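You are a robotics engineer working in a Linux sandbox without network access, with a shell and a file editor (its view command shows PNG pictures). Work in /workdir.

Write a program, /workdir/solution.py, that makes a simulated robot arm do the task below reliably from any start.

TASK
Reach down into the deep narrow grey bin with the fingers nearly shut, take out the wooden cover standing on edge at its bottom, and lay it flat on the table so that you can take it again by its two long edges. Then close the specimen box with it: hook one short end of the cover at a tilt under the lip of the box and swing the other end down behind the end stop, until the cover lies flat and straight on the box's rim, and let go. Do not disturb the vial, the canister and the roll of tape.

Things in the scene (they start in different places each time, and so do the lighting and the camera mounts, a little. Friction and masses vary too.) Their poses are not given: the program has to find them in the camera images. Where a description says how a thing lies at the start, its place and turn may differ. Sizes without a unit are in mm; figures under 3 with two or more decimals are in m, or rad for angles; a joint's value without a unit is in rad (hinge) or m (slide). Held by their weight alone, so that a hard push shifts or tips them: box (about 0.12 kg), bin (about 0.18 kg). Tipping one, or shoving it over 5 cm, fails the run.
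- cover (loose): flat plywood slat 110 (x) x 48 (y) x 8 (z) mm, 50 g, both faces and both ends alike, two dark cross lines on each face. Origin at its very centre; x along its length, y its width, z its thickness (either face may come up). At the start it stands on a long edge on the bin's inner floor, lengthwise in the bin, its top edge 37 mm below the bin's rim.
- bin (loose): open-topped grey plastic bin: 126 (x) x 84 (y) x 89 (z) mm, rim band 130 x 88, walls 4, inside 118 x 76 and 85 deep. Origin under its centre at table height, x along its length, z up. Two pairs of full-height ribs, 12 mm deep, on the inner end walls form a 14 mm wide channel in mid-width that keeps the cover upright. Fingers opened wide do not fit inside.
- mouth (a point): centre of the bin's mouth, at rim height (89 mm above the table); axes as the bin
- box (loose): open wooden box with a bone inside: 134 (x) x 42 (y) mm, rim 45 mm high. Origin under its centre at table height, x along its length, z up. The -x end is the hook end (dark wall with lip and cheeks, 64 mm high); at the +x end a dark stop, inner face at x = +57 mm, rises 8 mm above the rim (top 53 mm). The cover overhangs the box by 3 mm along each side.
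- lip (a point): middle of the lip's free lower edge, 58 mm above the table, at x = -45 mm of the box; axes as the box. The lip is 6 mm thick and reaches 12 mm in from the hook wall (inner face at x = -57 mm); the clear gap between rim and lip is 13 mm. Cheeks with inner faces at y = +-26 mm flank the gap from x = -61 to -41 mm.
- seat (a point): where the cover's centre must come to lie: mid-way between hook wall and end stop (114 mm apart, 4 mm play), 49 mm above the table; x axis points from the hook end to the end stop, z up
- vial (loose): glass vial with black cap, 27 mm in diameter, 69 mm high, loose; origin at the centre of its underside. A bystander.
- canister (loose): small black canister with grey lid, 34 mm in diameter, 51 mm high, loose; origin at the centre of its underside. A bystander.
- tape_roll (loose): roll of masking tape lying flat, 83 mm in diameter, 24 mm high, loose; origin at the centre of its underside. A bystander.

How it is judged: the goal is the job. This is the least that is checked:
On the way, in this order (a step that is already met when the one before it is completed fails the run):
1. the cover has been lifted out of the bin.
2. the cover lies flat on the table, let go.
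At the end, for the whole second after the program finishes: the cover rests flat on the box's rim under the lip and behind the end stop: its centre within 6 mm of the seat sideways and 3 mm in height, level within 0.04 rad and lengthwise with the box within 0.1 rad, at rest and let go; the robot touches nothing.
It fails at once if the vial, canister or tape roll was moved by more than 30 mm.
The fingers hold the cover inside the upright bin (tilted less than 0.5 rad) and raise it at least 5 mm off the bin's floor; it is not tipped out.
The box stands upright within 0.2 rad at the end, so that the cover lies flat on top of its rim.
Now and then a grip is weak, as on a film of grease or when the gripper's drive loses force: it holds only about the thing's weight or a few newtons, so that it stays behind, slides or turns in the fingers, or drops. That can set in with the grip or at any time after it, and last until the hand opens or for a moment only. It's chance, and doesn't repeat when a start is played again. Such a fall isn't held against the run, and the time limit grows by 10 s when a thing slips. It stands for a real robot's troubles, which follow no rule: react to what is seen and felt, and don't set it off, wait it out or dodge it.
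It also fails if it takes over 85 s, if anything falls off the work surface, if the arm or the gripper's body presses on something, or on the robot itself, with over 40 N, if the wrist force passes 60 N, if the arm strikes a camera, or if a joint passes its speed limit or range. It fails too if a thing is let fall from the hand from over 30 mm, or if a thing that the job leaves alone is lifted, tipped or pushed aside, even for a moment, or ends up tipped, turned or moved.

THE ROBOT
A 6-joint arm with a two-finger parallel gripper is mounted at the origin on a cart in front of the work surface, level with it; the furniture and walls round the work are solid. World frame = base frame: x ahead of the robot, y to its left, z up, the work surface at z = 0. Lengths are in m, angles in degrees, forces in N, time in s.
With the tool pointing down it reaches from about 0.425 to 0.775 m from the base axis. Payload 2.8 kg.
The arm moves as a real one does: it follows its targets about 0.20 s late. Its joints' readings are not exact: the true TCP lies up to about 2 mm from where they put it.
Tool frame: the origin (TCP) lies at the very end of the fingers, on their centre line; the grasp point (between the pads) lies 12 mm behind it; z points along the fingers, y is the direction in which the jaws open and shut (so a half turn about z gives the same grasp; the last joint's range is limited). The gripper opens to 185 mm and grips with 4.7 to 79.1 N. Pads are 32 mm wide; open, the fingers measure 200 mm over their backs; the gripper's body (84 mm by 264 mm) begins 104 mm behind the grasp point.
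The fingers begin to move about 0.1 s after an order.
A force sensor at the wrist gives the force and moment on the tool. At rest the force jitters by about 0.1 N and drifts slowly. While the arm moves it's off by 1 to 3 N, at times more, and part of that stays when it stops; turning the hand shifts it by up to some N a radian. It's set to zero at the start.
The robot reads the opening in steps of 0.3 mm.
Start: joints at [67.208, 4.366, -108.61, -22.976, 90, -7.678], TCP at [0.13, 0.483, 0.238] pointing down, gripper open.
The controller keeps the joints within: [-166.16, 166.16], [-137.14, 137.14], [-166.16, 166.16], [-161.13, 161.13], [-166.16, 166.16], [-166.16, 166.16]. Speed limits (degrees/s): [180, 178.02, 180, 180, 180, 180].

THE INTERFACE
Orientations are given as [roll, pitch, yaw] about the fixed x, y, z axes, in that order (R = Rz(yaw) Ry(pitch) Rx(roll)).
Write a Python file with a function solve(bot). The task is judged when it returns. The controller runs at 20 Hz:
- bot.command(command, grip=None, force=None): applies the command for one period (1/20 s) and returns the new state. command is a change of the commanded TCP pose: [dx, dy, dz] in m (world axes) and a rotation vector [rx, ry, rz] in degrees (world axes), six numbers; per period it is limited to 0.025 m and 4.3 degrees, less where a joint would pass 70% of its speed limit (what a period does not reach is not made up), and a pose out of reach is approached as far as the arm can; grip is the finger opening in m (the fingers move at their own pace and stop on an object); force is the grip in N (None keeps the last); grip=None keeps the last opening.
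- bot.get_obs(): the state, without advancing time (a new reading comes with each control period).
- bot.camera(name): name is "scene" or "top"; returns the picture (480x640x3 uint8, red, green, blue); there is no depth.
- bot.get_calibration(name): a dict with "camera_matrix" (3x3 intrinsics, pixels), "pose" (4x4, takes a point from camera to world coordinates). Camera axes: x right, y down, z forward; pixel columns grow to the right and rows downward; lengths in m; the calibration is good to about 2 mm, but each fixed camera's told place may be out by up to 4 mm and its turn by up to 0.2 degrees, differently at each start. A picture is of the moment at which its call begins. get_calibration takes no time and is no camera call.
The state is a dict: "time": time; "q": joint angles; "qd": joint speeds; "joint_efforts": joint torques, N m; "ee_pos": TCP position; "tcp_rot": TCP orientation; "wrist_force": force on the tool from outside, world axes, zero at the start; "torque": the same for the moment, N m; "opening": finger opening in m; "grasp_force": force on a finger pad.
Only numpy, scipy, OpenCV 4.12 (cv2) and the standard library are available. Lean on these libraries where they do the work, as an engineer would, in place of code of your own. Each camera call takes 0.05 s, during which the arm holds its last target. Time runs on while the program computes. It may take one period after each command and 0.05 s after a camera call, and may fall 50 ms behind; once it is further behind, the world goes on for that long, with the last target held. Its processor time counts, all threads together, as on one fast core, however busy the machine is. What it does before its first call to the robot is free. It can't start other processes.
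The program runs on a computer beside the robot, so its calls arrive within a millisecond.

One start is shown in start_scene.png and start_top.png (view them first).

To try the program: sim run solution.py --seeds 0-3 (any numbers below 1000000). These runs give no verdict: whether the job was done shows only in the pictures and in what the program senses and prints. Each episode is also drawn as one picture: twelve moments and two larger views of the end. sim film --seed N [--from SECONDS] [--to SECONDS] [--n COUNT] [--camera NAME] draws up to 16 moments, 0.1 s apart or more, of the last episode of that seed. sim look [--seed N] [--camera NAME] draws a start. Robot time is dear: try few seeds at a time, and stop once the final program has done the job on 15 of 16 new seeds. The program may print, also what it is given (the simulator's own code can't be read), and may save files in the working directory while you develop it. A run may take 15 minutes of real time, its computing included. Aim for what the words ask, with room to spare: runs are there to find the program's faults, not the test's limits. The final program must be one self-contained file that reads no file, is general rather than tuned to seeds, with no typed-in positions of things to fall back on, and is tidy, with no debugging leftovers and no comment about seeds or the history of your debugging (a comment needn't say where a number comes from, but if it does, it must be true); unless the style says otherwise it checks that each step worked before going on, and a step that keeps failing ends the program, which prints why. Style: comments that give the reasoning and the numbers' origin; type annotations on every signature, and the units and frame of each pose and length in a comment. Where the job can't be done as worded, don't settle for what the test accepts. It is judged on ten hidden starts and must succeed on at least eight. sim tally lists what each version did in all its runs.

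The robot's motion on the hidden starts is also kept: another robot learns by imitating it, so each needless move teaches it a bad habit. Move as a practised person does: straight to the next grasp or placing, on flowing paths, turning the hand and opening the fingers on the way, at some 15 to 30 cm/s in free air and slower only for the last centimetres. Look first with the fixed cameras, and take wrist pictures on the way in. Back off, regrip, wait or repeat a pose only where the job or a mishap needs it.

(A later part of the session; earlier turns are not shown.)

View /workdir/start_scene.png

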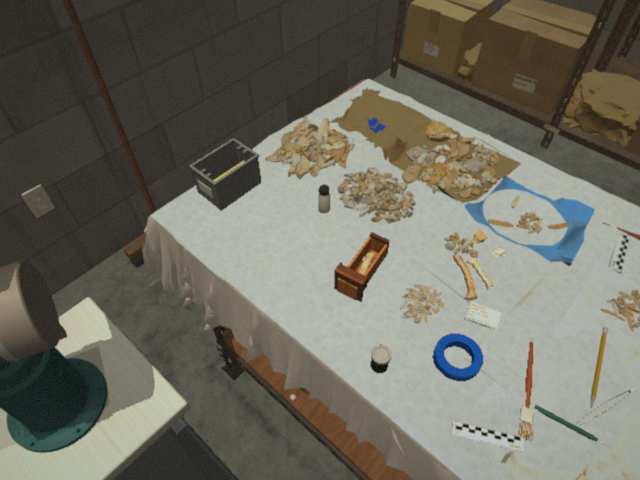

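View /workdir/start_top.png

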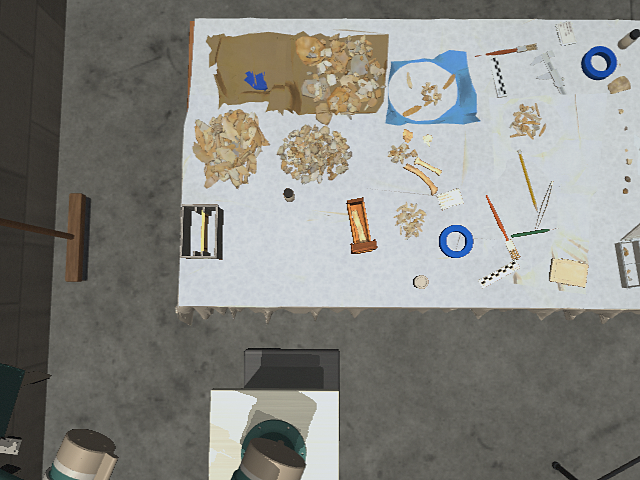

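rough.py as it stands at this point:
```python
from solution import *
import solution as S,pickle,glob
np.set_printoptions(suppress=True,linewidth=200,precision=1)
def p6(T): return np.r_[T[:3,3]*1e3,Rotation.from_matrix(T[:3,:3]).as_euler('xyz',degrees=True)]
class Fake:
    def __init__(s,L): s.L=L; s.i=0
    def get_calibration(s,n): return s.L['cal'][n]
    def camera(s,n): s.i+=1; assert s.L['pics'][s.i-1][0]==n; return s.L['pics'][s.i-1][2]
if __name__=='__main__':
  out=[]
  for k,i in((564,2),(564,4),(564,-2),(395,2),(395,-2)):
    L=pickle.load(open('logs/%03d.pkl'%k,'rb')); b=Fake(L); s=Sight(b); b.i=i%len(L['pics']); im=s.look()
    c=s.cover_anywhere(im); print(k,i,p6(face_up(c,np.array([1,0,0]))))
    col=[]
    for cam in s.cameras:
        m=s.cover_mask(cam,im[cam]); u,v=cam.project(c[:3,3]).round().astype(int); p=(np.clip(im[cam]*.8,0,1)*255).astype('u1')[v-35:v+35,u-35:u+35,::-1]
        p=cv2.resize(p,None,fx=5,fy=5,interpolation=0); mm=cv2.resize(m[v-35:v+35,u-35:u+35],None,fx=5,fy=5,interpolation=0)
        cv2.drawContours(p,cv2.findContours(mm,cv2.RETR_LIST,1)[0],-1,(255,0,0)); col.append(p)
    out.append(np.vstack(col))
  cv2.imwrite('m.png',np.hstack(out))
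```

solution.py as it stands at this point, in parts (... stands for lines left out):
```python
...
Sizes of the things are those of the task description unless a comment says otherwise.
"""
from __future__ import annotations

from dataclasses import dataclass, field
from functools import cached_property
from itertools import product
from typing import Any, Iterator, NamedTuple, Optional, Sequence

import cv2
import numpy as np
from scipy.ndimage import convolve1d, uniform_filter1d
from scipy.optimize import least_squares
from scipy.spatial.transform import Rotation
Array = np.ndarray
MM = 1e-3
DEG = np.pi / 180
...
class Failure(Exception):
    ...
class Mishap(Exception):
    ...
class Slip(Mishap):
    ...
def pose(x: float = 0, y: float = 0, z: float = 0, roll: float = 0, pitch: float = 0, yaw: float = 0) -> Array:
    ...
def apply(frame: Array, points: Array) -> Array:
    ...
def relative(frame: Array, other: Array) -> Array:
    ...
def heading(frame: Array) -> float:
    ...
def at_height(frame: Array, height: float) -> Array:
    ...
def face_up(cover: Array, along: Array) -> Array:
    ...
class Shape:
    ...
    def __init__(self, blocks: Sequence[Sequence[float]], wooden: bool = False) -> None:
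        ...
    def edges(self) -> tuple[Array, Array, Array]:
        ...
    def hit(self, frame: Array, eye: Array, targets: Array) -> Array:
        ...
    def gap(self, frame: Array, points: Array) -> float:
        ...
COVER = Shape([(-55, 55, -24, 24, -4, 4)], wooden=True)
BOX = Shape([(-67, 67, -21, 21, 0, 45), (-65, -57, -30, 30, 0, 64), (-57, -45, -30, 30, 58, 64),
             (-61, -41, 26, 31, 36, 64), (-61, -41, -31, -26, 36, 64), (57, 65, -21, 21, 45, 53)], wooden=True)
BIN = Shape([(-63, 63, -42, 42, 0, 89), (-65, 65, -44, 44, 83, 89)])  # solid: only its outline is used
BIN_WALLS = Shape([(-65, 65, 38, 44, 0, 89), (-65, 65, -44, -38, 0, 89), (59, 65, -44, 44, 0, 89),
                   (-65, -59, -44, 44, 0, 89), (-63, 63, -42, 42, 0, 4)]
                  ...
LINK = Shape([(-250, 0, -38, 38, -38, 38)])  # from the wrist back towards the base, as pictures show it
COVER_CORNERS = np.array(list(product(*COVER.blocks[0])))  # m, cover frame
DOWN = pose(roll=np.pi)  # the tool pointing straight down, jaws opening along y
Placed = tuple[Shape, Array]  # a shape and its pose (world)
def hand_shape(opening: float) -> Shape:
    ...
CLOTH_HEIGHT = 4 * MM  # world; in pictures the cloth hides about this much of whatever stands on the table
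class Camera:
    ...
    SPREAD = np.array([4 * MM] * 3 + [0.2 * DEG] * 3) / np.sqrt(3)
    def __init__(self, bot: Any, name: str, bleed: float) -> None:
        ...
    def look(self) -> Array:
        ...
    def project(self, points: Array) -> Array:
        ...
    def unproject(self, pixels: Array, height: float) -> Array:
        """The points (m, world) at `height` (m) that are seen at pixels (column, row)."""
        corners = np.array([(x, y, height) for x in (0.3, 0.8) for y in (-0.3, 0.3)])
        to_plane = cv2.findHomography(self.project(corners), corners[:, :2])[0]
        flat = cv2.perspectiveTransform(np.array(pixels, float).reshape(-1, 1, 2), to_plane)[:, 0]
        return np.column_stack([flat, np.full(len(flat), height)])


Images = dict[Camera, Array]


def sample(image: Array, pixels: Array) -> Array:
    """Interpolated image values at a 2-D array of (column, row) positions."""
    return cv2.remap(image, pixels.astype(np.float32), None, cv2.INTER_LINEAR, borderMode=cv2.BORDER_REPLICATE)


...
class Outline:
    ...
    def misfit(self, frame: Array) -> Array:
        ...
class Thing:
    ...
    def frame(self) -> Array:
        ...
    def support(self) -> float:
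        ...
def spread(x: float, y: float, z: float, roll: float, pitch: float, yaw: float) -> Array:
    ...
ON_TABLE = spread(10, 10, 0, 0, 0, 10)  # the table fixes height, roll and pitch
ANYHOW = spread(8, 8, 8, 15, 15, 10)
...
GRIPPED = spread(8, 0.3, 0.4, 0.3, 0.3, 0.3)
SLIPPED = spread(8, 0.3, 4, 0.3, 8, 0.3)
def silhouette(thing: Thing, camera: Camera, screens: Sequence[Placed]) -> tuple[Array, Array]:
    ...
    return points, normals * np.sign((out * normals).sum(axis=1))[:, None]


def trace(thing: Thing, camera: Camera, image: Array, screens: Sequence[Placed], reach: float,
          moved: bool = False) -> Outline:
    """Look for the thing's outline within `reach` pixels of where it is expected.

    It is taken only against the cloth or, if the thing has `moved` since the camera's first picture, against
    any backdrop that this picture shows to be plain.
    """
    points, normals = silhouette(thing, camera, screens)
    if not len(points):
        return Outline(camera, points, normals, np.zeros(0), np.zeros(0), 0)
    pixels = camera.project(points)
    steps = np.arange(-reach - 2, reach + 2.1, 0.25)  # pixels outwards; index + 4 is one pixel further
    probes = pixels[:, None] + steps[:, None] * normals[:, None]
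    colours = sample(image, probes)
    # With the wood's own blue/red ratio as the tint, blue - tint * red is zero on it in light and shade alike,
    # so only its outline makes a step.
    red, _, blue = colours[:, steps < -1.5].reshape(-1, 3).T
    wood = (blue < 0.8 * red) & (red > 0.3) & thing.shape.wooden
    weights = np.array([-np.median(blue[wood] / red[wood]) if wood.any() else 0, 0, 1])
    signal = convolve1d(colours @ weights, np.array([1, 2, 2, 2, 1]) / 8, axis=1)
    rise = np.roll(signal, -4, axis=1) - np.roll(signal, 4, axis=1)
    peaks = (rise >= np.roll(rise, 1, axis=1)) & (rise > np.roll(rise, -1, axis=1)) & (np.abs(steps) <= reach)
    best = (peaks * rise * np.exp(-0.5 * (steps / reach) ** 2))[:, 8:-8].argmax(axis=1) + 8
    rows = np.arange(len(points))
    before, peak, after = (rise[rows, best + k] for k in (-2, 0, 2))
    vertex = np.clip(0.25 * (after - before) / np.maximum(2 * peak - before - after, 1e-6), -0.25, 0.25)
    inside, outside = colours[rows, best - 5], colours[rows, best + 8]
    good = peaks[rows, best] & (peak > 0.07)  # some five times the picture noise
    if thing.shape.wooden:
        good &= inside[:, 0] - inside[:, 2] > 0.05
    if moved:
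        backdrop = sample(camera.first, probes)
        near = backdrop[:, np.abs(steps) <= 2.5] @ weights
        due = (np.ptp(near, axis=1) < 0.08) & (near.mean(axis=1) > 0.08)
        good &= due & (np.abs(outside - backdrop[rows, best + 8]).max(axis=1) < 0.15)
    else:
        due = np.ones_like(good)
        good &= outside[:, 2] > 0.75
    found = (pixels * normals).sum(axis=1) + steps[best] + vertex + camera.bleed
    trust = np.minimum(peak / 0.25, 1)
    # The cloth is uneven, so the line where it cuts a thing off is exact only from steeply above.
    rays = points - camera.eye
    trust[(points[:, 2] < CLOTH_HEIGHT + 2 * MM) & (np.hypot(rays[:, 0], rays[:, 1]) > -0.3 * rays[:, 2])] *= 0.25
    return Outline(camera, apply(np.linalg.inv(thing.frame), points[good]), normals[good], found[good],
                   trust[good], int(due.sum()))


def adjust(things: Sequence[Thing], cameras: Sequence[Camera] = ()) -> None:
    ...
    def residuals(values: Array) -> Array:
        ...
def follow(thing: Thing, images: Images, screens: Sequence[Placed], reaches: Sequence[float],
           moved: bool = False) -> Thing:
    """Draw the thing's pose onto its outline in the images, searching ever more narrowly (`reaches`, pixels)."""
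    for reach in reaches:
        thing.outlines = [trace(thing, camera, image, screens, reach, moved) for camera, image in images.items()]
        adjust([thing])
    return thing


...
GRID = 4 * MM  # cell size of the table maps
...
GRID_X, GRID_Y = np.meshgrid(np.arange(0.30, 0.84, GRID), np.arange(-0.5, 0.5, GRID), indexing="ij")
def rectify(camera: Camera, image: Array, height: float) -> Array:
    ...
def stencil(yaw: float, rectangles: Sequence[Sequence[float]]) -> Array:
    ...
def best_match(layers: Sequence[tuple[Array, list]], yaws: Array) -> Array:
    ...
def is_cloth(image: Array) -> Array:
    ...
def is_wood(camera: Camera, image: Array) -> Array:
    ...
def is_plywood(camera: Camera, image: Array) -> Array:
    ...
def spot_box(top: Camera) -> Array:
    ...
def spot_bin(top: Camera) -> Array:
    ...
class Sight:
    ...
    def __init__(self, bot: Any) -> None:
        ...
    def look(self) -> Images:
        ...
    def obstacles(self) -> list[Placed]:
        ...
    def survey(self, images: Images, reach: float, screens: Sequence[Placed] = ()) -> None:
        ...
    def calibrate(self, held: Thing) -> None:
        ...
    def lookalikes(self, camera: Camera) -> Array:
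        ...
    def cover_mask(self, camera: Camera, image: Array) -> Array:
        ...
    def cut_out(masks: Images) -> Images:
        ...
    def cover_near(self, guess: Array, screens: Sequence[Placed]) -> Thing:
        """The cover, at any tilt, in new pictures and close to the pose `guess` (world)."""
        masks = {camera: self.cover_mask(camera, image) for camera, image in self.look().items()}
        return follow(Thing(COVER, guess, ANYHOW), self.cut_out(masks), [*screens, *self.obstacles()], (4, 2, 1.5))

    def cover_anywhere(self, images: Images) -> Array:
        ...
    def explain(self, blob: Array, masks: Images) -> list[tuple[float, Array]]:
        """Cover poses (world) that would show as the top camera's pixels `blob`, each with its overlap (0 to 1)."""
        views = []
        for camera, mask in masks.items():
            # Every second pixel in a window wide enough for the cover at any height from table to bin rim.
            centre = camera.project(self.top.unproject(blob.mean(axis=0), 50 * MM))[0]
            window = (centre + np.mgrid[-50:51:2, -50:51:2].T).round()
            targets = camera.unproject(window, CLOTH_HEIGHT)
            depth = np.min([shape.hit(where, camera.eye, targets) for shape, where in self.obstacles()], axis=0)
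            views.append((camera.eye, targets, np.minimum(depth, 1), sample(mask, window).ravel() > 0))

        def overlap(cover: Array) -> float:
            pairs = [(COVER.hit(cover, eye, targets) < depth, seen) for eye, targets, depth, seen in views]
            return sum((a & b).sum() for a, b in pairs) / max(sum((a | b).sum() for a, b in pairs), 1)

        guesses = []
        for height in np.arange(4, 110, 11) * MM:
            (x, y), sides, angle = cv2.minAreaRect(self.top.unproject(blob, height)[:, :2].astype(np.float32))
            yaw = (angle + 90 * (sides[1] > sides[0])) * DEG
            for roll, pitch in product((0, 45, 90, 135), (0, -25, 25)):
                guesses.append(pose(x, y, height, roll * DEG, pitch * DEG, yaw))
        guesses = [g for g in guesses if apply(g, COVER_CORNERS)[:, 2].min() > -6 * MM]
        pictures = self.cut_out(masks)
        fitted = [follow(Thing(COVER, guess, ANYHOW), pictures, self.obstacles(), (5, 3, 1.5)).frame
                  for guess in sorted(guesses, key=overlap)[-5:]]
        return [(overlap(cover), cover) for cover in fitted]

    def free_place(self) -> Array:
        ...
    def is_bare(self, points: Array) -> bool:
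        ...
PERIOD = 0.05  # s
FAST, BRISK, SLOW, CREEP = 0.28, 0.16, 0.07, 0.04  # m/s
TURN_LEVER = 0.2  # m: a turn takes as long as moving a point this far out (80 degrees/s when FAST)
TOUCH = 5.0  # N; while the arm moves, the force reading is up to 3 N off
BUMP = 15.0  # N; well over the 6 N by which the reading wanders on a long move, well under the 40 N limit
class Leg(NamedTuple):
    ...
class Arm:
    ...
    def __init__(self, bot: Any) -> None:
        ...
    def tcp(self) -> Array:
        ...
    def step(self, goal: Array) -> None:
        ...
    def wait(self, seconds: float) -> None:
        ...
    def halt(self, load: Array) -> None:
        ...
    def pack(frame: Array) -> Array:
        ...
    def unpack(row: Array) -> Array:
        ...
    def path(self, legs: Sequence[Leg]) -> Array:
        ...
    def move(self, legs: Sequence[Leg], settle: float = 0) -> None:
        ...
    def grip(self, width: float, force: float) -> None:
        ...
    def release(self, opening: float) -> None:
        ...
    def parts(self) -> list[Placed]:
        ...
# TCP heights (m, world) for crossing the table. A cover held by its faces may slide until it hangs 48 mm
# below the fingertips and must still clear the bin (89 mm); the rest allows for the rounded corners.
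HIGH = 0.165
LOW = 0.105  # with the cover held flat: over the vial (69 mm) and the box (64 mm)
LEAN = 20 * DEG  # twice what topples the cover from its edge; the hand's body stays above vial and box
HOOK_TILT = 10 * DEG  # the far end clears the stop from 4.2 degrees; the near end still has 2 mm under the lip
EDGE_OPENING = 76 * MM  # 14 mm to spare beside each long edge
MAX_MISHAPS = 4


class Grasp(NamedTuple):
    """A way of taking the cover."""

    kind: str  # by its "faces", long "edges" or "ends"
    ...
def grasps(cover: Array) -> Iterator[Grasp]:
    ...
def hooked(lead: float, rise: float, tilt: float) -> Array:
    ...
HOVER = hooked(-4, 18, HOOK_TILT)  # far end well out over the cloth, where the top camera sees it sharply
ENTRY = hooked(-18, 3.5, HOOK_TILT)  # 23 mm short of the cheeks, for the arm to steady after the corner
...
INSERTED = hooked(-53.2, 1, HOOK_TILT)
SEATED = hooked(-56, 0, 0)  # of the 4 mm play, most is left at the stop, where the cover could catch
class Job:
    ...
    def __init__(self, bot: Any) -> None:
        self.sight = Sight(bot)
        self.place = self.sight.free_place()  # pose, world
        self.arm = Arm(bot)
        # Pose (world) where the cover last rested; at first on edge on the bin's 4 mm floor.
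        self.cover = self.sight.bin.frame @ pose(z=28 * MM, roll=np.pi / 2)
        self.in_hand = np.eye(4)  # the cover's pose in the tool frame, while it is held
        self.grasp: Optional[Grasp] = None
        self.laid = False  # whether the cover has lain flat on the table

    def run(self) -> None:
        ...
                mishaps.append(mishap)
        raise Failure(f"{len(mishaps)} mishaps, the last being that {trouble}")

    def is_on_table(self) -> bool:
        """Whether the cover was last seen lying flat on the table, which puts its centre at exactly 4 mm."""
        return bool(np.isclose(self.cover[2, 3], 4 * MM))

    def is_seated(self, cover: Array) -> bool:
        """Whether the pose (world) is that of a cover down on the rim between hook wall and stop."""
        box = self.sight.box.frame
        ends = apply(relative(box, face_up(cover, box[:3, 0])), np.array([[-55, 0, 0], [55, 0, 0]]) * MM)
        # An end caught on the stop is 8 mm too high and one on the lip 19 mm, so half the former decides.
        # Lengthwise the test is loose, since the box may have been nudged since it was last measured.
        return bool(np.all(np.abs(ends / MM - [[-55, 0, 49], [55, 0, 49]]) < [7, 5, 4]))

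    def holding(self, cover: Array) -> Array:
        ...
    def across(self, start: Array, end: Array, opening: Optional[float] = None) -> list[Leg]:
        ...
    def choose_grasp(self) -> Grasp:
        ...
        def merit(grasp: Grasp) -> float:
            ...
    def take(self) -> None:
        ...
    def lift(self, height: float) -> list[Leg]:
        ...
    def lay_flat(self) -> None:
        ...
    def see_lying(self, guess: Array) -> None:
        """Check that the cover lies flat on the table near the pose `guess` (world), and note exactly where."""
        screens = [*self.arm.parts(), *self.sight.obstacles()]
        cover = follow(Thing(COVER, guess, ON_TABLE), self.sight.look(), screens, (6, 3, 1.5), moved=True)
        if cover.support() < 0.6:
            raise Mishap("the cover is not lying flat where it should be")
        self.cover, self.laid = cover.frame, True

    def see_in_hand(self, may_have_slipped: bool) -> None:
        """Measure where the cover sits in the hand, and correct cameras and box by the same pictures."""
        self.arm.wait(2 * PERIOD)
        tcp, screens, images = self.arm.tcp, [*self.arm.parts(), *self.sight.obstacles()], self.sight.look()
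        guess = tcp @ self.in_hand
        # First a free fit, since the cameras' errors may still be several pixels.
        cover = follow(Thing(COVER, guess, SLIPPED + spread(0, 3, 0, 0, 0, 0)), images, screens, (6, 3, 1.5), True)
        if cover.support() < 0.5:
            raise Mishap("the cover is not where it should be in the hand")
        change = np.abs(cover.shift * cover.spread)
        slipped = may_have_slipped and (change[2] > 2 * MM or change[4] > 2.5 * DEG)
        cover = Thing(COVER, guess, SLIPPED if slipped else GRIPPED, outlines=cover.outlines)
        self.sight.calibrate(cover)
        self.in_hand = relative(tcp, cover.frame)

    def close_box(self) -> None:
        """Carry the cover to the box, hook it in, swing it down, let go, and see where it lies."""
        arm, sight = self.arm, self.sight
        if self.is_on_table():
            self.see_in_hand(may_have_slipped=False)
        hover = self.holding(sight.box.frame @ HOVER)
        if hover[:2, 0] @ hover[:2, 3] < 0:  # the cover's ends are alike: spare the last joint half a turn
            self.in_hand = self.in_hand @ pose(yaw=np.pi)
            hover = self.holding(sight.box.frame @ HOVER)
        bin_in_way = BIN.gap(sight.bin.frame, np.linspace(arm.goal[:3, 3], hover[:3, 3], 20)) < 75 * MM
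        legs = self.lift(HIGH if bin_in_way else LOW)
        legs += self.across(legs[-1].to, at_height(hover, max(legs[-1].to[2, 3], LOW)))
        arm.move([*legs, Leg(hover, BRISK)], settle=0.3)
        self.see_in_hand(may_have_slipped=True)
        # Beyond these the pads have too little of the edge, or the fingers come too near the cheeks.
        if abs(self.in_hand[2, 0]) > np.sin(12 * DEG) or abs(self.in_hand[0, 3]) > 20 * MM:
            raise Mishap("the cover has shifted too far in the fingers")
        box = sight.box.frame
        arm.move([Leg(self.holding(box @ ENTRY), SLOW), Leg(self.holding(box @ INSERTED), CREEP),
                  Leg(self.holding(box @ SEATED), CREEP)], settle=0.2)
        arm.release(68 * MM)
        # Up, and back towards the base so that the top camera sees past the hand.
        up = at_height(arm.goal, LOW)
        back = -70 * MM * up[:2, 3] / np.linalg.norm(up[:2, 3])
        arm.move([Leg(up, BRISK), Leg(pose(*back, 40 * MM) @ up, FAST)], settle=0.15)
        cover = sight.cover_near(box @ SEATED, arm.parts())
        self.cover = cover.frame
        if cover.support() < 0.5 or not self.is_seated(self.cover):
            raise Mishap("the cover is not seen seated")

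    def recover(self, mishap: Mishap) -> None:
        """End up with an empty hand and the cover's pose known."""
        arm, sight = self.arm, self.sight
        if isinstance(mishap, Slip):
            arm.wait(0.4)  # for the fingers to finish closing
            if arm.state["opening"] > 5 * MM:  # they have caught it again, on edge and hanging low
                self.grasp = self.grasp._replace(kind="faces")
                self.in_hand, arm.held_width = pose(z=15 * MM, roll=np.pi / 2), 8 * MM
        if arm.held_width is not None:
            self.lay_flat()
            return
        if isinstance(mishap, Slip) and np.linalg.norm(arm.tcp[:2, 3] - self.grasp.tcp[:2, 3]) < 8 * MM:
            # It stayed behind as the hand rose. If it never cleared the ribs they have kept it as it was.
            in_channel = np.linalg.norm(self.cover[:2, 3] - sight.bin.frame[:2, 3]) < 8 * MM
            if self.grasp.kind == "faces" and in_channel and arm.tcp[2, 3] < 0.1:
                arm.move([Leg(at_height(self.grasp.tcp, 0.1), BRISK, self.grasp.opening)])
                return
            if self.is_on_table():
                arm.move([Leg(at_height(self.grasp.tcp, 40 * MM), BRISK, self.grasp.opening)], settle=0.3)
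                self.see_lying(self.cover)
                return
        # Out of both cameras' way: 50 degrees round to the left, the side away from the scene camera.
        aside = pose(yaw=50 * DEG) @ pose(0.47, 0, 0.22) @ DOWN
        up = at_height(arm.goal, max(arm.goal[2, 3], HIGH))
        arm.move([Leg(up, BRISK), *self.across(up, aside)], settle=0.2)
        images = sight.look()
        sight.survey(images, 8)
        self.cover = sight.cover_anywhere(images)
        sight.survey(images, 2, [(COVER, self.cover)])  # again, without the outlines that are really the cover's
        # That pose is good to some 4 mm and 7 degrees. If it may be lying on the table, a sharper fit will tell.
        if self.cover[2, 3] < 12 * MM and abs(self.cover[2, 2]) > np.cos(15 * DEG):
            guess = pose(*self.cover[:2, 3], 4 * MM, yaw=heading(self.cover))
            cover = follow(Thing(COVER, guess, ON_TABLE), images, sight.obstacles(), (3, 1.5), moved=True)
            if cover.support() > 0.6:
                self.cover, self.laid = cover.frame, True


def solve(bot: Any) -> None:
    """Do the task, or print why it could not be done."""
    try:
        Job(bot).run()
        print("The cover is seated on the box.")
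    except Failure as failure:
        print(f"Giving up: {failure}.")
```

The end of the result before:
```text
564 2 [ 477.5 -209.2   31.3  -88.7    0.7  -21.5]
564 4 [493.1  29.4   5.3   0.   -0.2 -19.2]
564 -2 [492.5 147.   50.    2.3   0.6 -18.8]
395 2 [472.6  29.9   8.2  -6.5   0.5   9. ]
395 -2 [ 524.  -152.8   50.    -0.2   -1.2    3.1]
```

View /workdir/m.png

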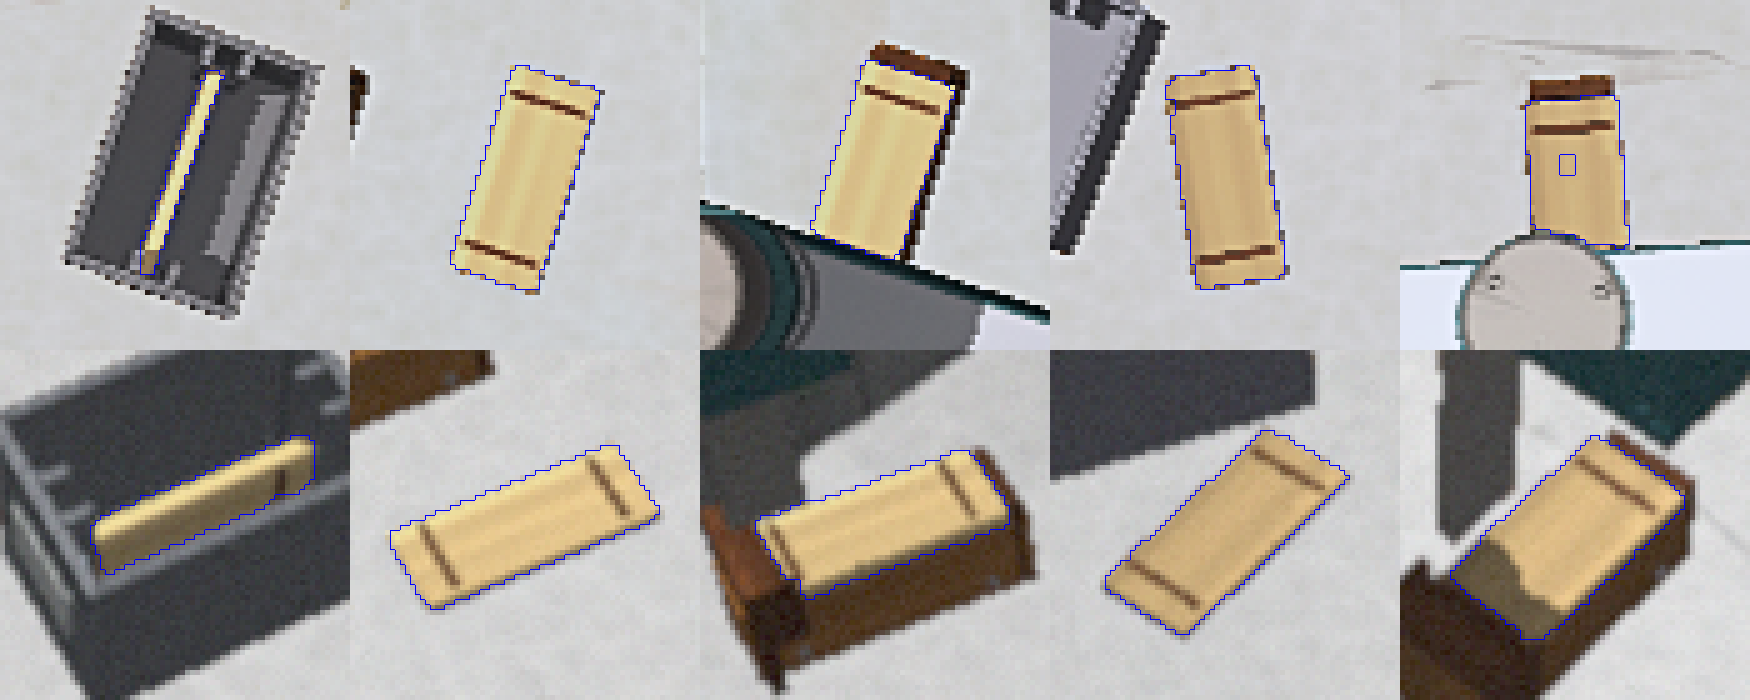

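```bash
cd /workdir; python3 - <<'E'
s=open('solution.py').read()
def rep(a,b):
    global s
    assert s.count(a)>=1,a
    s=s.replace(a,b)
rep('''          moved: bool = False) -> Outline:''','''          against: Against = "cloth") -> Outline:''')
rep('''    It is taken only against the cloth or, if the thing has `moved` since the camera's first picture, against
    any backdrop that this picture shows to be plain.
''','''    It is taken only `against` the "cloth", or any "backdrop" that the camera's first picture shows to be plain,
    or the blank of a "cut-out".
''')
rep("    if moved:\n",'    if against == "backdrop":\n')
rep("+ vertex + camera.bleed",'+ vertex + (0 if against == "cut-out" else camera.bleed)')
rep("moved: bool = False) -> Thing",'against: Against = "cloth") -> Thing')
rep("reach, moved) for","reach, against) for")
rep("moved=True",'"backdrop"')
rep("(6, 3, 1.5), True)",'(6, 3, 1.5),\n                       "backdrop")')
rep("Images = dict[Camera, Array]",'Images = dict[Camera, Array]\nAgainst = Literal["cloth", "backdrop", "cut-out"]')
rep("Iterator, NamedTuple","Iterator, Literal, NamedTuple")
rep('''        return follow(Thing(COVER, guess, ANYHOW), self.cut_out(masks), [*screens, *self.obstacles()], (4, 2, 1.5))''',
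'''        screens = [*screens, *self.obstacles()]
        return follow(Thing(COVER, guess, ANYHOW), self.cut_out(masks), screens, (4, 2, 1.5), "cut-out")''')
rep("(5, 3, 1.5)).frame",'(5, 3, 1.5), "cut-out").frame')
open('solution.py','w').write(s)
E
python3 rough.py
cat > cfg.json <<'E'
{"564":[{"phase":"lay_flat","when":"z>0.025","n":5},{"phase":"lay_flat","when":"z>0.115","n":4}],
 "395":[{"phase":"lay_flat","when":"z>0.085","n":5},{"phase":"close_box","when":"d>0.06 and abs(lead[1])<0.07"}],
 "177":[{"phase":"lay_flat","when":"z>0.11","n":1,"w":0.001},{"phase":"close_box","when":"abs(lead[1])<0.004 and z<0.085"}],
 "85":[{"phase":"close_box","when":"z>0.05","box":[0.006,0]}]}
E
sim run dev.py --seeds 2-5
```

```text
564 2 [ 477.2 -209.2   30.4  -89.5    1.5  -21.6]
564 4 [493.5  29.2   3.8   1.4   0.1 -19. ]
564 -2 [492.  147.2  50.   -0.5   0.6 -18.9]
395 2 [472.4  29.9   8.1  -9.6   0.6   9.2]
395 -2 [ 524.8 -152.4   49.5   -2.5   -0.8    3.3]
seed 2: ran (35.49 s, 1.04 s of it while the program computed)
  peaks (forces smoothed over 0.04 s; joint_speed as a share of its limit): {'wrist_N': 9.31, 'joint_speed': 0.25}
  printed:
    fault [{'phase': 'lay_flat', 'when': 'z>0.025', 'n': 5}, {'phase': 'lay_flat', 'when': 'z>0.115', 'n': 4}]
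    0.00-5.12 take faces [-0.29  0.   -5.28 90.   -0.26  0.  ]
       inject at 5.52
    6.0 s: the cover slipped out of the fingers
       found [ 479.59 -209.39   30.03   89.66   -0.45  158.78] box [491.1  148.9  -18.81] bin [ 481.73 -213.54  -21.45]
    5.97-9.32 recover
    9.32-13.45 take faces [-0.17  0.   -5.14 90.   -0.69  0.  ]
       inject at 14.45
    14.8 s: the cover slipped out of the fingers
       found [ 472.03 -207.77   29.56   89.42    0.39  158.46] box [491.32 148.75 -18.83] bin [ 475.78 -206.82  -21.29]
    14.85-17.75 recover
    17.75-21.89 take faces [ 0.01  0.   -5.26 90.    0.15  0.  ]
       26.54 fit [2.06 2.08 0.   0.   0.   0.05] sup 0.98 [(17, 17), (70, 71)]
    21.89-26.54 lay_flat
    26.54-27.79 take edges [  1.6    0.    -2.66 180.    -0.02   0.  ]
       27.89 fit [ 0.82  3.69  0.97  0.   -0.33  0.02] sup 0.98 [(10, 10), (41, 42)]
       calib: held [ 0.56  0.07  0.1   0.02  0.03 -0.04] sup 0.98 box moved [-0.36 -3.84 -0.04] res [0.01, -0.03] 
       30.04 fit [-0.58 -0.18  0.44 -0.03 -0.63 -0.01] sup 0.98 [(43, 43), (49, 49)]
       calib: held [-0.19  0.    0.05 -0.07 -0.09  0.06] sup 0.97 box moved [ 0.32 -0.    0.  ] res [0.05, 0.04] 
       34.09 fit [ 2.55 -0.37 -0.24 -0.67 -0.92 -1.28] sup 0.90 [(75, 77), (74, 74)]
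    27.79-34.09 close_box
    The cover is seated on the box.
    log 564 weak [5.02] [13.35] 2
seed 3: ran (9.44 s, 0.84 s of it while the program computed)
  peaks (forces smoothed over 0.04 s; joint_speed as a share of its limit): {'wrist_N': 8.37, 'joint_speed': 0.43}
  printed:
    fault [{'phase': 'lay_flat', 'when': 'z>0.085', 'n': 5}, {'phase': 'close_box', 'when': 'd>0.06 and abs(lead[1])<0.07'}]
    0.00-4.07 take faces [-0.21  0.   -5.3  90.   -0.23  0.  ]
       inject at 4.92
    5.4 s: the cover slipped out of the fingers
       found [505.76 122.17  26.01  73.05   0.01 156.  ] box [ 507.42 -155.08    3.77] bin [507.6  122.93 -22.93]
    5.37-7.67 recover
    Giving up: the cover lies where the fingers cannot get at it.
    log 395 weak [] [] 0
seed 4: ran (38.51 s, 0.91 s of it while the program computed)
  peaks (forces smoothed over 0.04 s; joint_speed as a share of its limit): {'wrist_N': 30.34, 'joint_speed': 0.3}
  printed:
    fault [{'phase': 'lay_flat', 'when': 'z>0.11', 'n': 1, 'w': 0.001}, {'phase': 'close_box', 'when': 'abs(lead[1])<0.004 and z<0.085'}]
    0.00-5.08 take faces [-0.27  0.   -5.22 90.   -0.26  0.  ]
       inject at 6.08
       9.47 fit [ 1.93 -7.92  0.    0.    0.    0.12] sup 0.96 [(23, 24), (78, 79)]
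    5.08-9.47 lay_flat
    9.47-10.72 take edges [  0.64   0.    -3.44 180.    -0.02   0.  ]
       10.82 fit [ 0.21 -0.85 -0.86  0.    1.54 -0.  ] sup 0.93 [(0, 0), (40, 43)]
       calib: held [ 0.48  0.01  0.01  0.01  0.02 -0.02] sup 0.93 box moved [-0.26  1.69 -0.13] res [-0.04] 
       inject at 12.78
       13.18 fit [-2.62 -2.06 -2.14 -0.01  1.07 -0.  ] sup 0.47 [(30, 31), (4, 31)]
    13.2 s: the cover is not where it should be in the hand
    13.3 s: the cover slipped out of the fingers
       found [597.47 112.53  57.01   3.5   10.12 161.53] box [549.4  127.34 -18.87] bin [ 491.12 -206.2   -14.42]
    13.32-16.23 recover
    16.23-19.55 take edges [  0.07   0.    -1.69 180.    -0.2    0.  ]
       20.90 fit [-0.1  -0.15 -0.26  0.    1.96  0.01] sup 0.93 [(30, 30), (26, 29)]
       calib: held [ 0.57  0.05  0.15  0.07  0.14 -0.15] sup 0.93 box moved [ 0.51  0.47 -0.16] res [0.03, -0.21] 
    23.7 s: the hand met something
       29.35 fit [0.48 0.19 0.   0.   0.   0.72] sup 0.96 [(2, 2), (64, 65)]
    23.70-29.35 lay_flat
    23.70-29.35 recover
    29.35-30.60 take edges [  0.33   0.    -2.44 180.    -0.13   0.  ]
       30.70 fit [ 1.42 -0.24 -0.11  0.    0.31 -0.  ] sup 0.93 [(0, 0), (40, 43)]
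       calib: held [ 1.4  -0.02 -0.02  0.   -0.01  0.  ] sup 0.93 box moved [-0.08  0.03 -0.  ] res [-0.09] 
       33.00 fit [-0.7  -0.13  1.57 -0.01 -0.94 -0.02] sup 0.95 [(26, 27), (27, 28)]
       calib: held [-0.13  0.11  0.18 -0.01  0.01 -0.01] sup 0.91 box moved [ 0.5  -0.14  0.01] res [0.07, -0.03] 
       37.05 fit [ 2.1  -0.44 -1.2  -1.99 -1.97 -1.32] sup 0.94 [(68, 69), (72, 72)]
    30.60-37.05 close_box
    The cover is seated on the box.
    log 177 weak [6.47] [7.72] 26
seed 5: ran (30.02 s, 0.42 s of it while the program computed)
  peaks (forces smoothed over 0.04 s; joint_speed as a share of its limit): {'wrist_N': 14.52, 'joint_speed': 0.36}
  printed:
    fault [{'phase': 'close_box', 'when': 'z>0.05', 'box': [0.006, 0]}]
    0.00-3.98 take faces [-0.15  0.   -5.27 90.   -0.21  0.  ]
       8.47 fit [ 3.64  4.7   0.    0.    0.   -0.53] sup 1.00 [(1, 1), (64, 64)]
    3.98-8.47 lay_flat
    8.47-9.72 take edges [  0.86   0.    -2.13 180.    -0.2    0.  ]
       9.82 fit [-0.93  0.11  0.68 -0.    0.08 -0.01] sup 0.95 [(19, 19), (46, 47)]
       calib: held [-0.89  0.02  0.07  0.01  0.02 -0.04] sup 0.98 box moved [-0.34 -0.32 -0.01] res [-0.04, -0.03] 
       inject at 10.68
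       12.43 fit [ 1.29  0.55 -0.66 -0.    0.26  0.01] sup 0.97 [(40, 40), (16, 18)]
       calib: held [ 1.16  0.07 -0.01 -0.    0.    0.04] sup 0.97 box moved [-0.04 -0.27 -0.01] res [0.02, 0.05] 
    14.9 s: the hand met something
       20.62 fit [-0.96  0.21  0.    0.    0.    0.06] sup 0.94 [(21, 22), (68, 68)]
    14.93-20.62 lay_flat
    14.93-20.62 recover
    20.62-21.88 take edges [  0.55   0.    -2.39 180.    -0.13   0.  ]
       21.98 fit [ 1.06 -0.49  1.08  0.   -0.51  0.03] sup 0.87 [(20, 21), (44, 46)]
       calib: held [ 1.34 -0.04  0.03  0.01  0.    0.03] sup 0.87 box moved [-5.88  0.08  0.01] res [-0.04, -0.16] 
       24.57 fit [ 0.17  0.3  -0.75  0.    0.49  0.04] sup 0.90 [(40, 41), (15, 20)]
       calib: held [ 0.08  0.06 -0.01  0.    0.    0.06] sup 0.90 box moved [-0.06 -0.06 -0.01] res [-0.01, 0.0] 
       28.62 fit [ 0.61  1.3   1.55 -5.44 -0.29  0.  ] sup 0.96 [(78, 79), (37, 38)]
    21.88-28.62 close_box
    The cover is seated on the box.
    log 85 weak [] [] 0
seed 2 drawn, picture: /workdir/pics/film_29_2.png
seed 3 drawn, picture: /workdir/pics/film_29_3.png
seed 4 drawn, picture: /workdir/pics/film_29_4.png
seed 5 drawn, picture: /workdir/pics/film_29_5.png
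4 run
```

```bash
cd /workdir; python3 - <<'E'
s=open('solution.py').read()
def rep(a,b):
    global s
    assert s.count(a)>=1,a
    s=s.replace(a,b)
def between(a,b,new):
    global s
    i=s.index(a); j=s.index(b,i); s=s[:i]+new+s[j:]
rep("MAX_MISHAPS = 4","MAX_MISHAPS = 5  # about as many as can be mended within the time limit")
rep('''        # Pose (world) where the cover last rested; at first on edge on the bin's 4 mm floor.
        self.cover = self.sight.bin.frame @ pose(z=28 * MM, roll=np.pi / 2)
''','''        self.cover = self.sight.bin.frame @ IN_CHANNEL  # pose, world: where the cover last rested
''')
rep("HOVER = ","IN_CHANNEL = pose(z=28 * MM, roll=np.pi / 2)  # the cover on edge on the bin's 4 mm floor (bin frame)\nHOVER = ")
rep('''    def is_seated''','''    def is_in_channel(self) -> bool:
        """Whether the cover was last seen between the bin's ribs; beside them it would be 14 mm or more aside."""
        return bool(np.linalg.norm((self.cover - self.sight.bin.frame @ IN_CHANNEL)[:3, 3]) < 10 * MM)

    def is_seated''')
rep("def see_in_hand(self, may_have_slipped: bool)","def see_in_hand(self, lifted: bool)")
rep("may_have_slipped=False","lifted=False");rep("may_have_slipped=True","lifted=True")
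rep('''        slipped = may_have_slipped and (change[2] > 2 * MM or change[4] > 1.5 * DEG)
'''.replace("1.5 * DEG","2.5 * DEG"),'''        # Smaller changes are within the free fit's scatter; the table is then the better gauge.
        slipped = lifted and (change[2] > 2 * MM or change[4] > 2.5 * DEG or not self.is_on_table())
''')
rep("Leg(self.holding(box @ SEATED), CREEP)]","Leg(self.holding(box @ SEATED), CREEP, landing=True)]")
between('    def recover(','\n\ndef solve','''    def recover(self, mishap: Mishap) -> None:
        """End up with an empty hand and the cover's pose known."""
        arm = self.arm
        if isinstance(mishap, Slip):
            lost_at = arm.tcp[:3, 3]  # m, world
            arm.wait(0.4)  # for the fingers to finish closing
            if arm.state["opening"] > 5 * MM:  # they have caught it again, on edge and hanging low
                self.grasp = self.grasp._replace(kind="faces")
                self.in_hand, arm.held_width = pose(z=15 * MM, roll=np.pi / 2), 8 * MM
            elif np.linalg.norm(lost_at[:2] - self.grasp.tcp[:2, 3]) < 8 * MM:  # it stayed behind as the hand rose
                if self.is_in_channel() and lost_at[2] < 0.1:  # its lower edge never left the ribs
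                    arm.release(self.grasp.opening)
                    return
                if self.is_on_table():
                    arm.move([Leg(at_height(self.grasp.tcp, 35 * MM), SLOW, self.grasp.opening)], settle=0.2)
                    self.see_lying(self.cover)
                    return
        if arm.held_width is not None:
            self.lay_flat()
        self.take_stock()

    def take_stock(self) -> None:
        """Move the empty hand aside and find the box, the bin and the cover anew."""
        arm, sight = self.arm, self.sight
        # Out of both cameras' way: 50 degrees round to the left, the side away from the scene camera.
        aside = pose(yaw=50 * DEG) @ pose(0.47, 0, 0.22) @ DOWN
        up = at_height(arm.goal, max(arm.goal[2, 3], HIGH))
        arm.move([Leg(up, BRISK), *self.across(up, aside)], settle=0.2)
        images = sight.look()
        sight.survey(images, 8)
        self.cover = sight.cover_anywhere(images)
        sight.survey(images, 2, [(COVER, self.cover)])  # again, without the outlines that are really the cover's
        # That pose may be some 4 mm and 10 degrees out. The ribs or the table, if they hold it, fix it better.
        if self.is_in_channel():
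            self.cover = sight.bin.frame @ IN_CHANNEL
        elif self.cover[2, 3] < 13 * MM and abs(self.cover[2, 2]) > np.cos(20 * DEG):
            guess = pose(*self.cover[:2, 3], 4 * MM, yaw=heading(self.cover))
            cover = follow(Thing(COVER, guess, ON_TABLE), images, sight.obstacles(), (3, 1.5), "backdrop")
            if cover.support() > 0.6:
                self.cover, self.laid = cover.frame, True
''')
open('solution.py','w').write(s)
E
cat > cfg.json <<'E'
{"564":[{"phase":"lay_flat","when":"z>0.025","n":3},{"phase":"lay_flat","when":"z>0.128","n":4},{"phase":"close_box","when":"z>0.05","box":[0,0.004]}],
 "395":[{"phase":"lay_flat","when":"z>0.135","n":4},{"phase":"close_box","when":"d>0.06 and abs(lead[1])<0.06"}],
 "177":[{"phase":"lay_flat","when":"z>0.142","n":4},{"phase":"close_box","when":"lead[0]<-0.03 and abs(lead[1])<0.004 and z<0.065"}],
 "85":[{"phase":"lay_flat","when":"z>0.12","n":4},{"phase":"close_box","when":"z>0.05","box":[0.006,0]}]}
E
sim run dev.py --seeds 2-5
```

```text
seed 2: ran (48.28 s, 1.93 s of it while the program computed)
  peaks (forces smoothed over 0.04 s; joint_speed as a share of its limit): {'wrist_N': 12.26, 'joint_speed': 0.26}
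  printed:
    fault [{'phase': 'lay_flat', 'when': 'z>0.025', 'n': 3}, {'phase': 'lay_flat', 'when': 'z>0.128', 'n': 4}, {'phase': 'close_box', 'when': 'z>0.05', 'box': [0, 0.004]}]
    0.00-5.12 take faces [-0.29  0.   -5.28 90.   -0.26  0.  ]
       inject at 5.52
    5.9 s: the cover slipped out of the fingers
    5.87-6.52 recover
    6.52-7.97 take faces [ 0.1   0.   -5.26 90.   -0.22  0.  ]
       inject at 9.07
    9.5 s: the cover slipped out of the fingers
       found [ 513.23 -117.31   12.38   19.7     0.42  160.53] box [491.49 148.61 -18.82] bin [ 478.24 -210.97  -21.54]
       12.32 fit [-0.77 -0.51  0.    0.    0.   -0.07] sup 0.99 [(144, 147), (61, 61)]
    9.47-12.32 recover
    12.32-16.44 take edges [  0.13   0.    -1.53 180.    -0.22   0.  ]
       16.54 fit [ 0.15  2.13  2.27  0.01 -0.2  -0.01] sup 0.97 [(0, 0), (29, 30)]
       calib: held [ 0.1   0.07  0.09  0.02  0.02 -0.04] sup 0.97 box moved [-0.65 -3.19 -0.06] res [-0.2] 
       inject at 17.39
       19.89 fit [-0.95  0.24  0.19 -0.02 -1.24  0.03] sup 0.99 [(42, 42), (52, 53)]
       calib: held [-0.75  0.03  0.02 -0.1  -0.18  0.18] sup 0.99 box moved [ 0.13 -0.24 -0.01] res [-0.04, 0.05] 
       23.54 fit [-1.46  0.42  4.94 -1.15 -4.46 -0.25] sup 0.94 [(81, 81), (72, 72)]
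    23.5 s: the cover is not seen seated
       found [489.29 150.28  54.52   1.56   4.59 160.85] box [480.21 153.24 -10.63] bin [ 477.04 -213.94  -21.4 ]
    23.54-25.24 recover
    25.24-28.22 take edges [ -0.42   0.    -1.13 180.    -0.17   0.  ]
       31.07 fit [ 0.18 -0.07 -0.49 -0.01 -0.04 -0.03] sup 0.94 [(39, 41), (27, 28)]
       calib: held [-0.13  0.04 -0.57 -0.    0.19  0.01] sup 0.94 box moved [-0.45  0.21 -0.18] res [-0.02, 0.11] slip
       34.67 fit [-1.26  1.27  4.64 -0.01 -4.12  0.43] sup 0.92 [(98, 98), (68, 68)]
    34.7 s: the cover is not seen seated
       found [478.03 154.77  53.51  -0.41   4.58 169.95] box [470.46 160.81   1.39] bin [ 477.07 -213.69  -21.4 ]
    34.67-36.32 recover
    36.32-39.52 take edges [ -0.4    0.    -1.07 180.    -0.18   0.  ]
       42.72 fit [ 1.07 -0.58  2.5  -0.    0.02  0.02] sup 0.95 [(35, 36), (21, 23)]
       calib: held [ 0.73 -0.01  1.88 -0.    0.12  0.01] sup 0.95 box moved [-0.42  0.42 -0.06] res [0.01, 0.0] slip
       46.82 fit [ 0.71 -0.42 -0.57 -1.47 -3.01 -2.85] sup 0.82 [(64, 64), (77, 77)]
    39.52-46.82 close_box
    The cover is seated on the box.
    log 564 weak [5.02] [45.42] 115
seed 3: stopped at 12.42 s: the force at the wrist passed 60 N (12.42 s, 0.78 s of it while the program computed)
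  peaks (forces smoothed over 0.04 s; joint_speed as a share of its limit): {'wrist_N': 60.39, 'joint_speed': 0.65}
  printed:
    fault [{'phase': 'lay_flat', 'when': 'z>0.135', 'n': 4}, {'phase': 'close_box', 'when': 'd>0.06 and abs(lead[1])<0.06'}]
    0.00-4.07 take faces [-0.21  0.   -5.3  90.   -0.23  0.  ]
       inject at 5.22
    5.6 s: the cover slipped out of the fingers
       found [479.25 105.33  84.62  91.6  -24.73 160.1 ] box [ 507.43 -154.75    3.8 ] bin [508.67 121.94 -22.71]
    5.62-8.22 recover
    8.22-10.83 take faces [ -0.08   0.    13.04  90.   -24.95   0.  ]
    log 395 weak [] [] 0
seed 4: ran (11.24 s, 0.84 s of it while the program computed)
  peaks (forces smoothed over 0.04 s; joint_speed as a share of its limit): {'wrist_N': 8.5, 'joint_speed': 0.3}
  printed:
    fault [{'phase': 'lay_flat', 'when': 'z>0.142', 'n': 4}, {'phase': 'close_box', 'when': 'lead[0]<-0.03 and abs(lead[1])<0.004 and z<0.065'}]
    0.00-5.08 take faces [-0.27  0.   -5.22 90.   -0.26  0.  ]
       inject at 6.28
    6.7 s: the cover slipped out of the fingers
       found [ 494.86 -171.03   28.58   87.5     1.8   167.93] box [549.2  126.42 -19.05] bin [ 488.64 -203.91  -12.04]
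    6.67-9.47 recover
    Giving up: the cover lies where the fingers cannot get at it.
    log 177 weak [] [] 0
seed 5: ran (23.47 s, 0.92 s of it while the program computed)
  peaks (forces smoothed over 0.04 s; joint_speed as a share of its limit): {'wrist_N': 13.31, 'joint_speed': 0.32}
  printed:
    fault [{'phase': 'lay_flat', 'when': 'z>0.12', 'n': 4}, {'phase': 'close_box', 'when': 'z>0.05', 'box': [0.006, 0]}]
    0.00-4.00 take faces [-0.15  0.   -5.27 90.   -0.21  0.  ]
       inject at 5.05
    5.5 s: the cover slipped out of the fingers
       found [554.14 201.67  94.99  -2.68   0.57 158.76] box [ 450.04 -230.54   -9.72] bin [545.73 183.94 -21.62]
    5.45-7.75 recover
    7.75-10.62 take edges [  0.35   0.    -1.29 180.    -0.19   0.  ]
       14.47 fit [0.83 0.84 0.   0.   0.   0.4 ] sup 1.00 [(23, 23), (67, 67)]
    10.62-14.47 lay_flat
    14.47-15.72 take edges [  0.67   0.    -2.54 180.    -0.13   0.  ]
       15.82 fit [-0.1   0.07  0.68  0.   -0.44  0.05] sup 0.98 [(15, 15), (47, 48)]
       calib: held [-0.06  0.02  0.05  0.01  0.01  0.06] sup 0.78 box moved [-0.33 -0.31 -0.02] res [0.01, -0.23] 
       inject at 16.68
       18.43 fit [ 0.18  0.51  0.36  0.   -1.03  0.03] sup 0.85 [(38, 39), (14, 21)]
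       calib: held [0.25 0.06 0.02 0.   0.   0.04] sup 0.85 box moved [ 0.09 -0.25 -0.01] res [0.02, -0.0] 
       22.07 fit [-2.33 -0.27  1.93 -6.43  0.48 -0.37] sup 0.97 [(99, 100), (33, 33)]
    15.72-22.07 close_box
    The cover is seated on the box.
    log 85 weak [] [] 0
seed 2 drawn, picture: /workdir/pics/film_33_2.png
seed 3 drawn, picture: /workdir/pics/film_33_3.png
seed 4 drawn, picture: /workdir/pics/film_33_4.png
seed 5 drawn, picture: /workdir/pics/film_33_5.png
4 run
```

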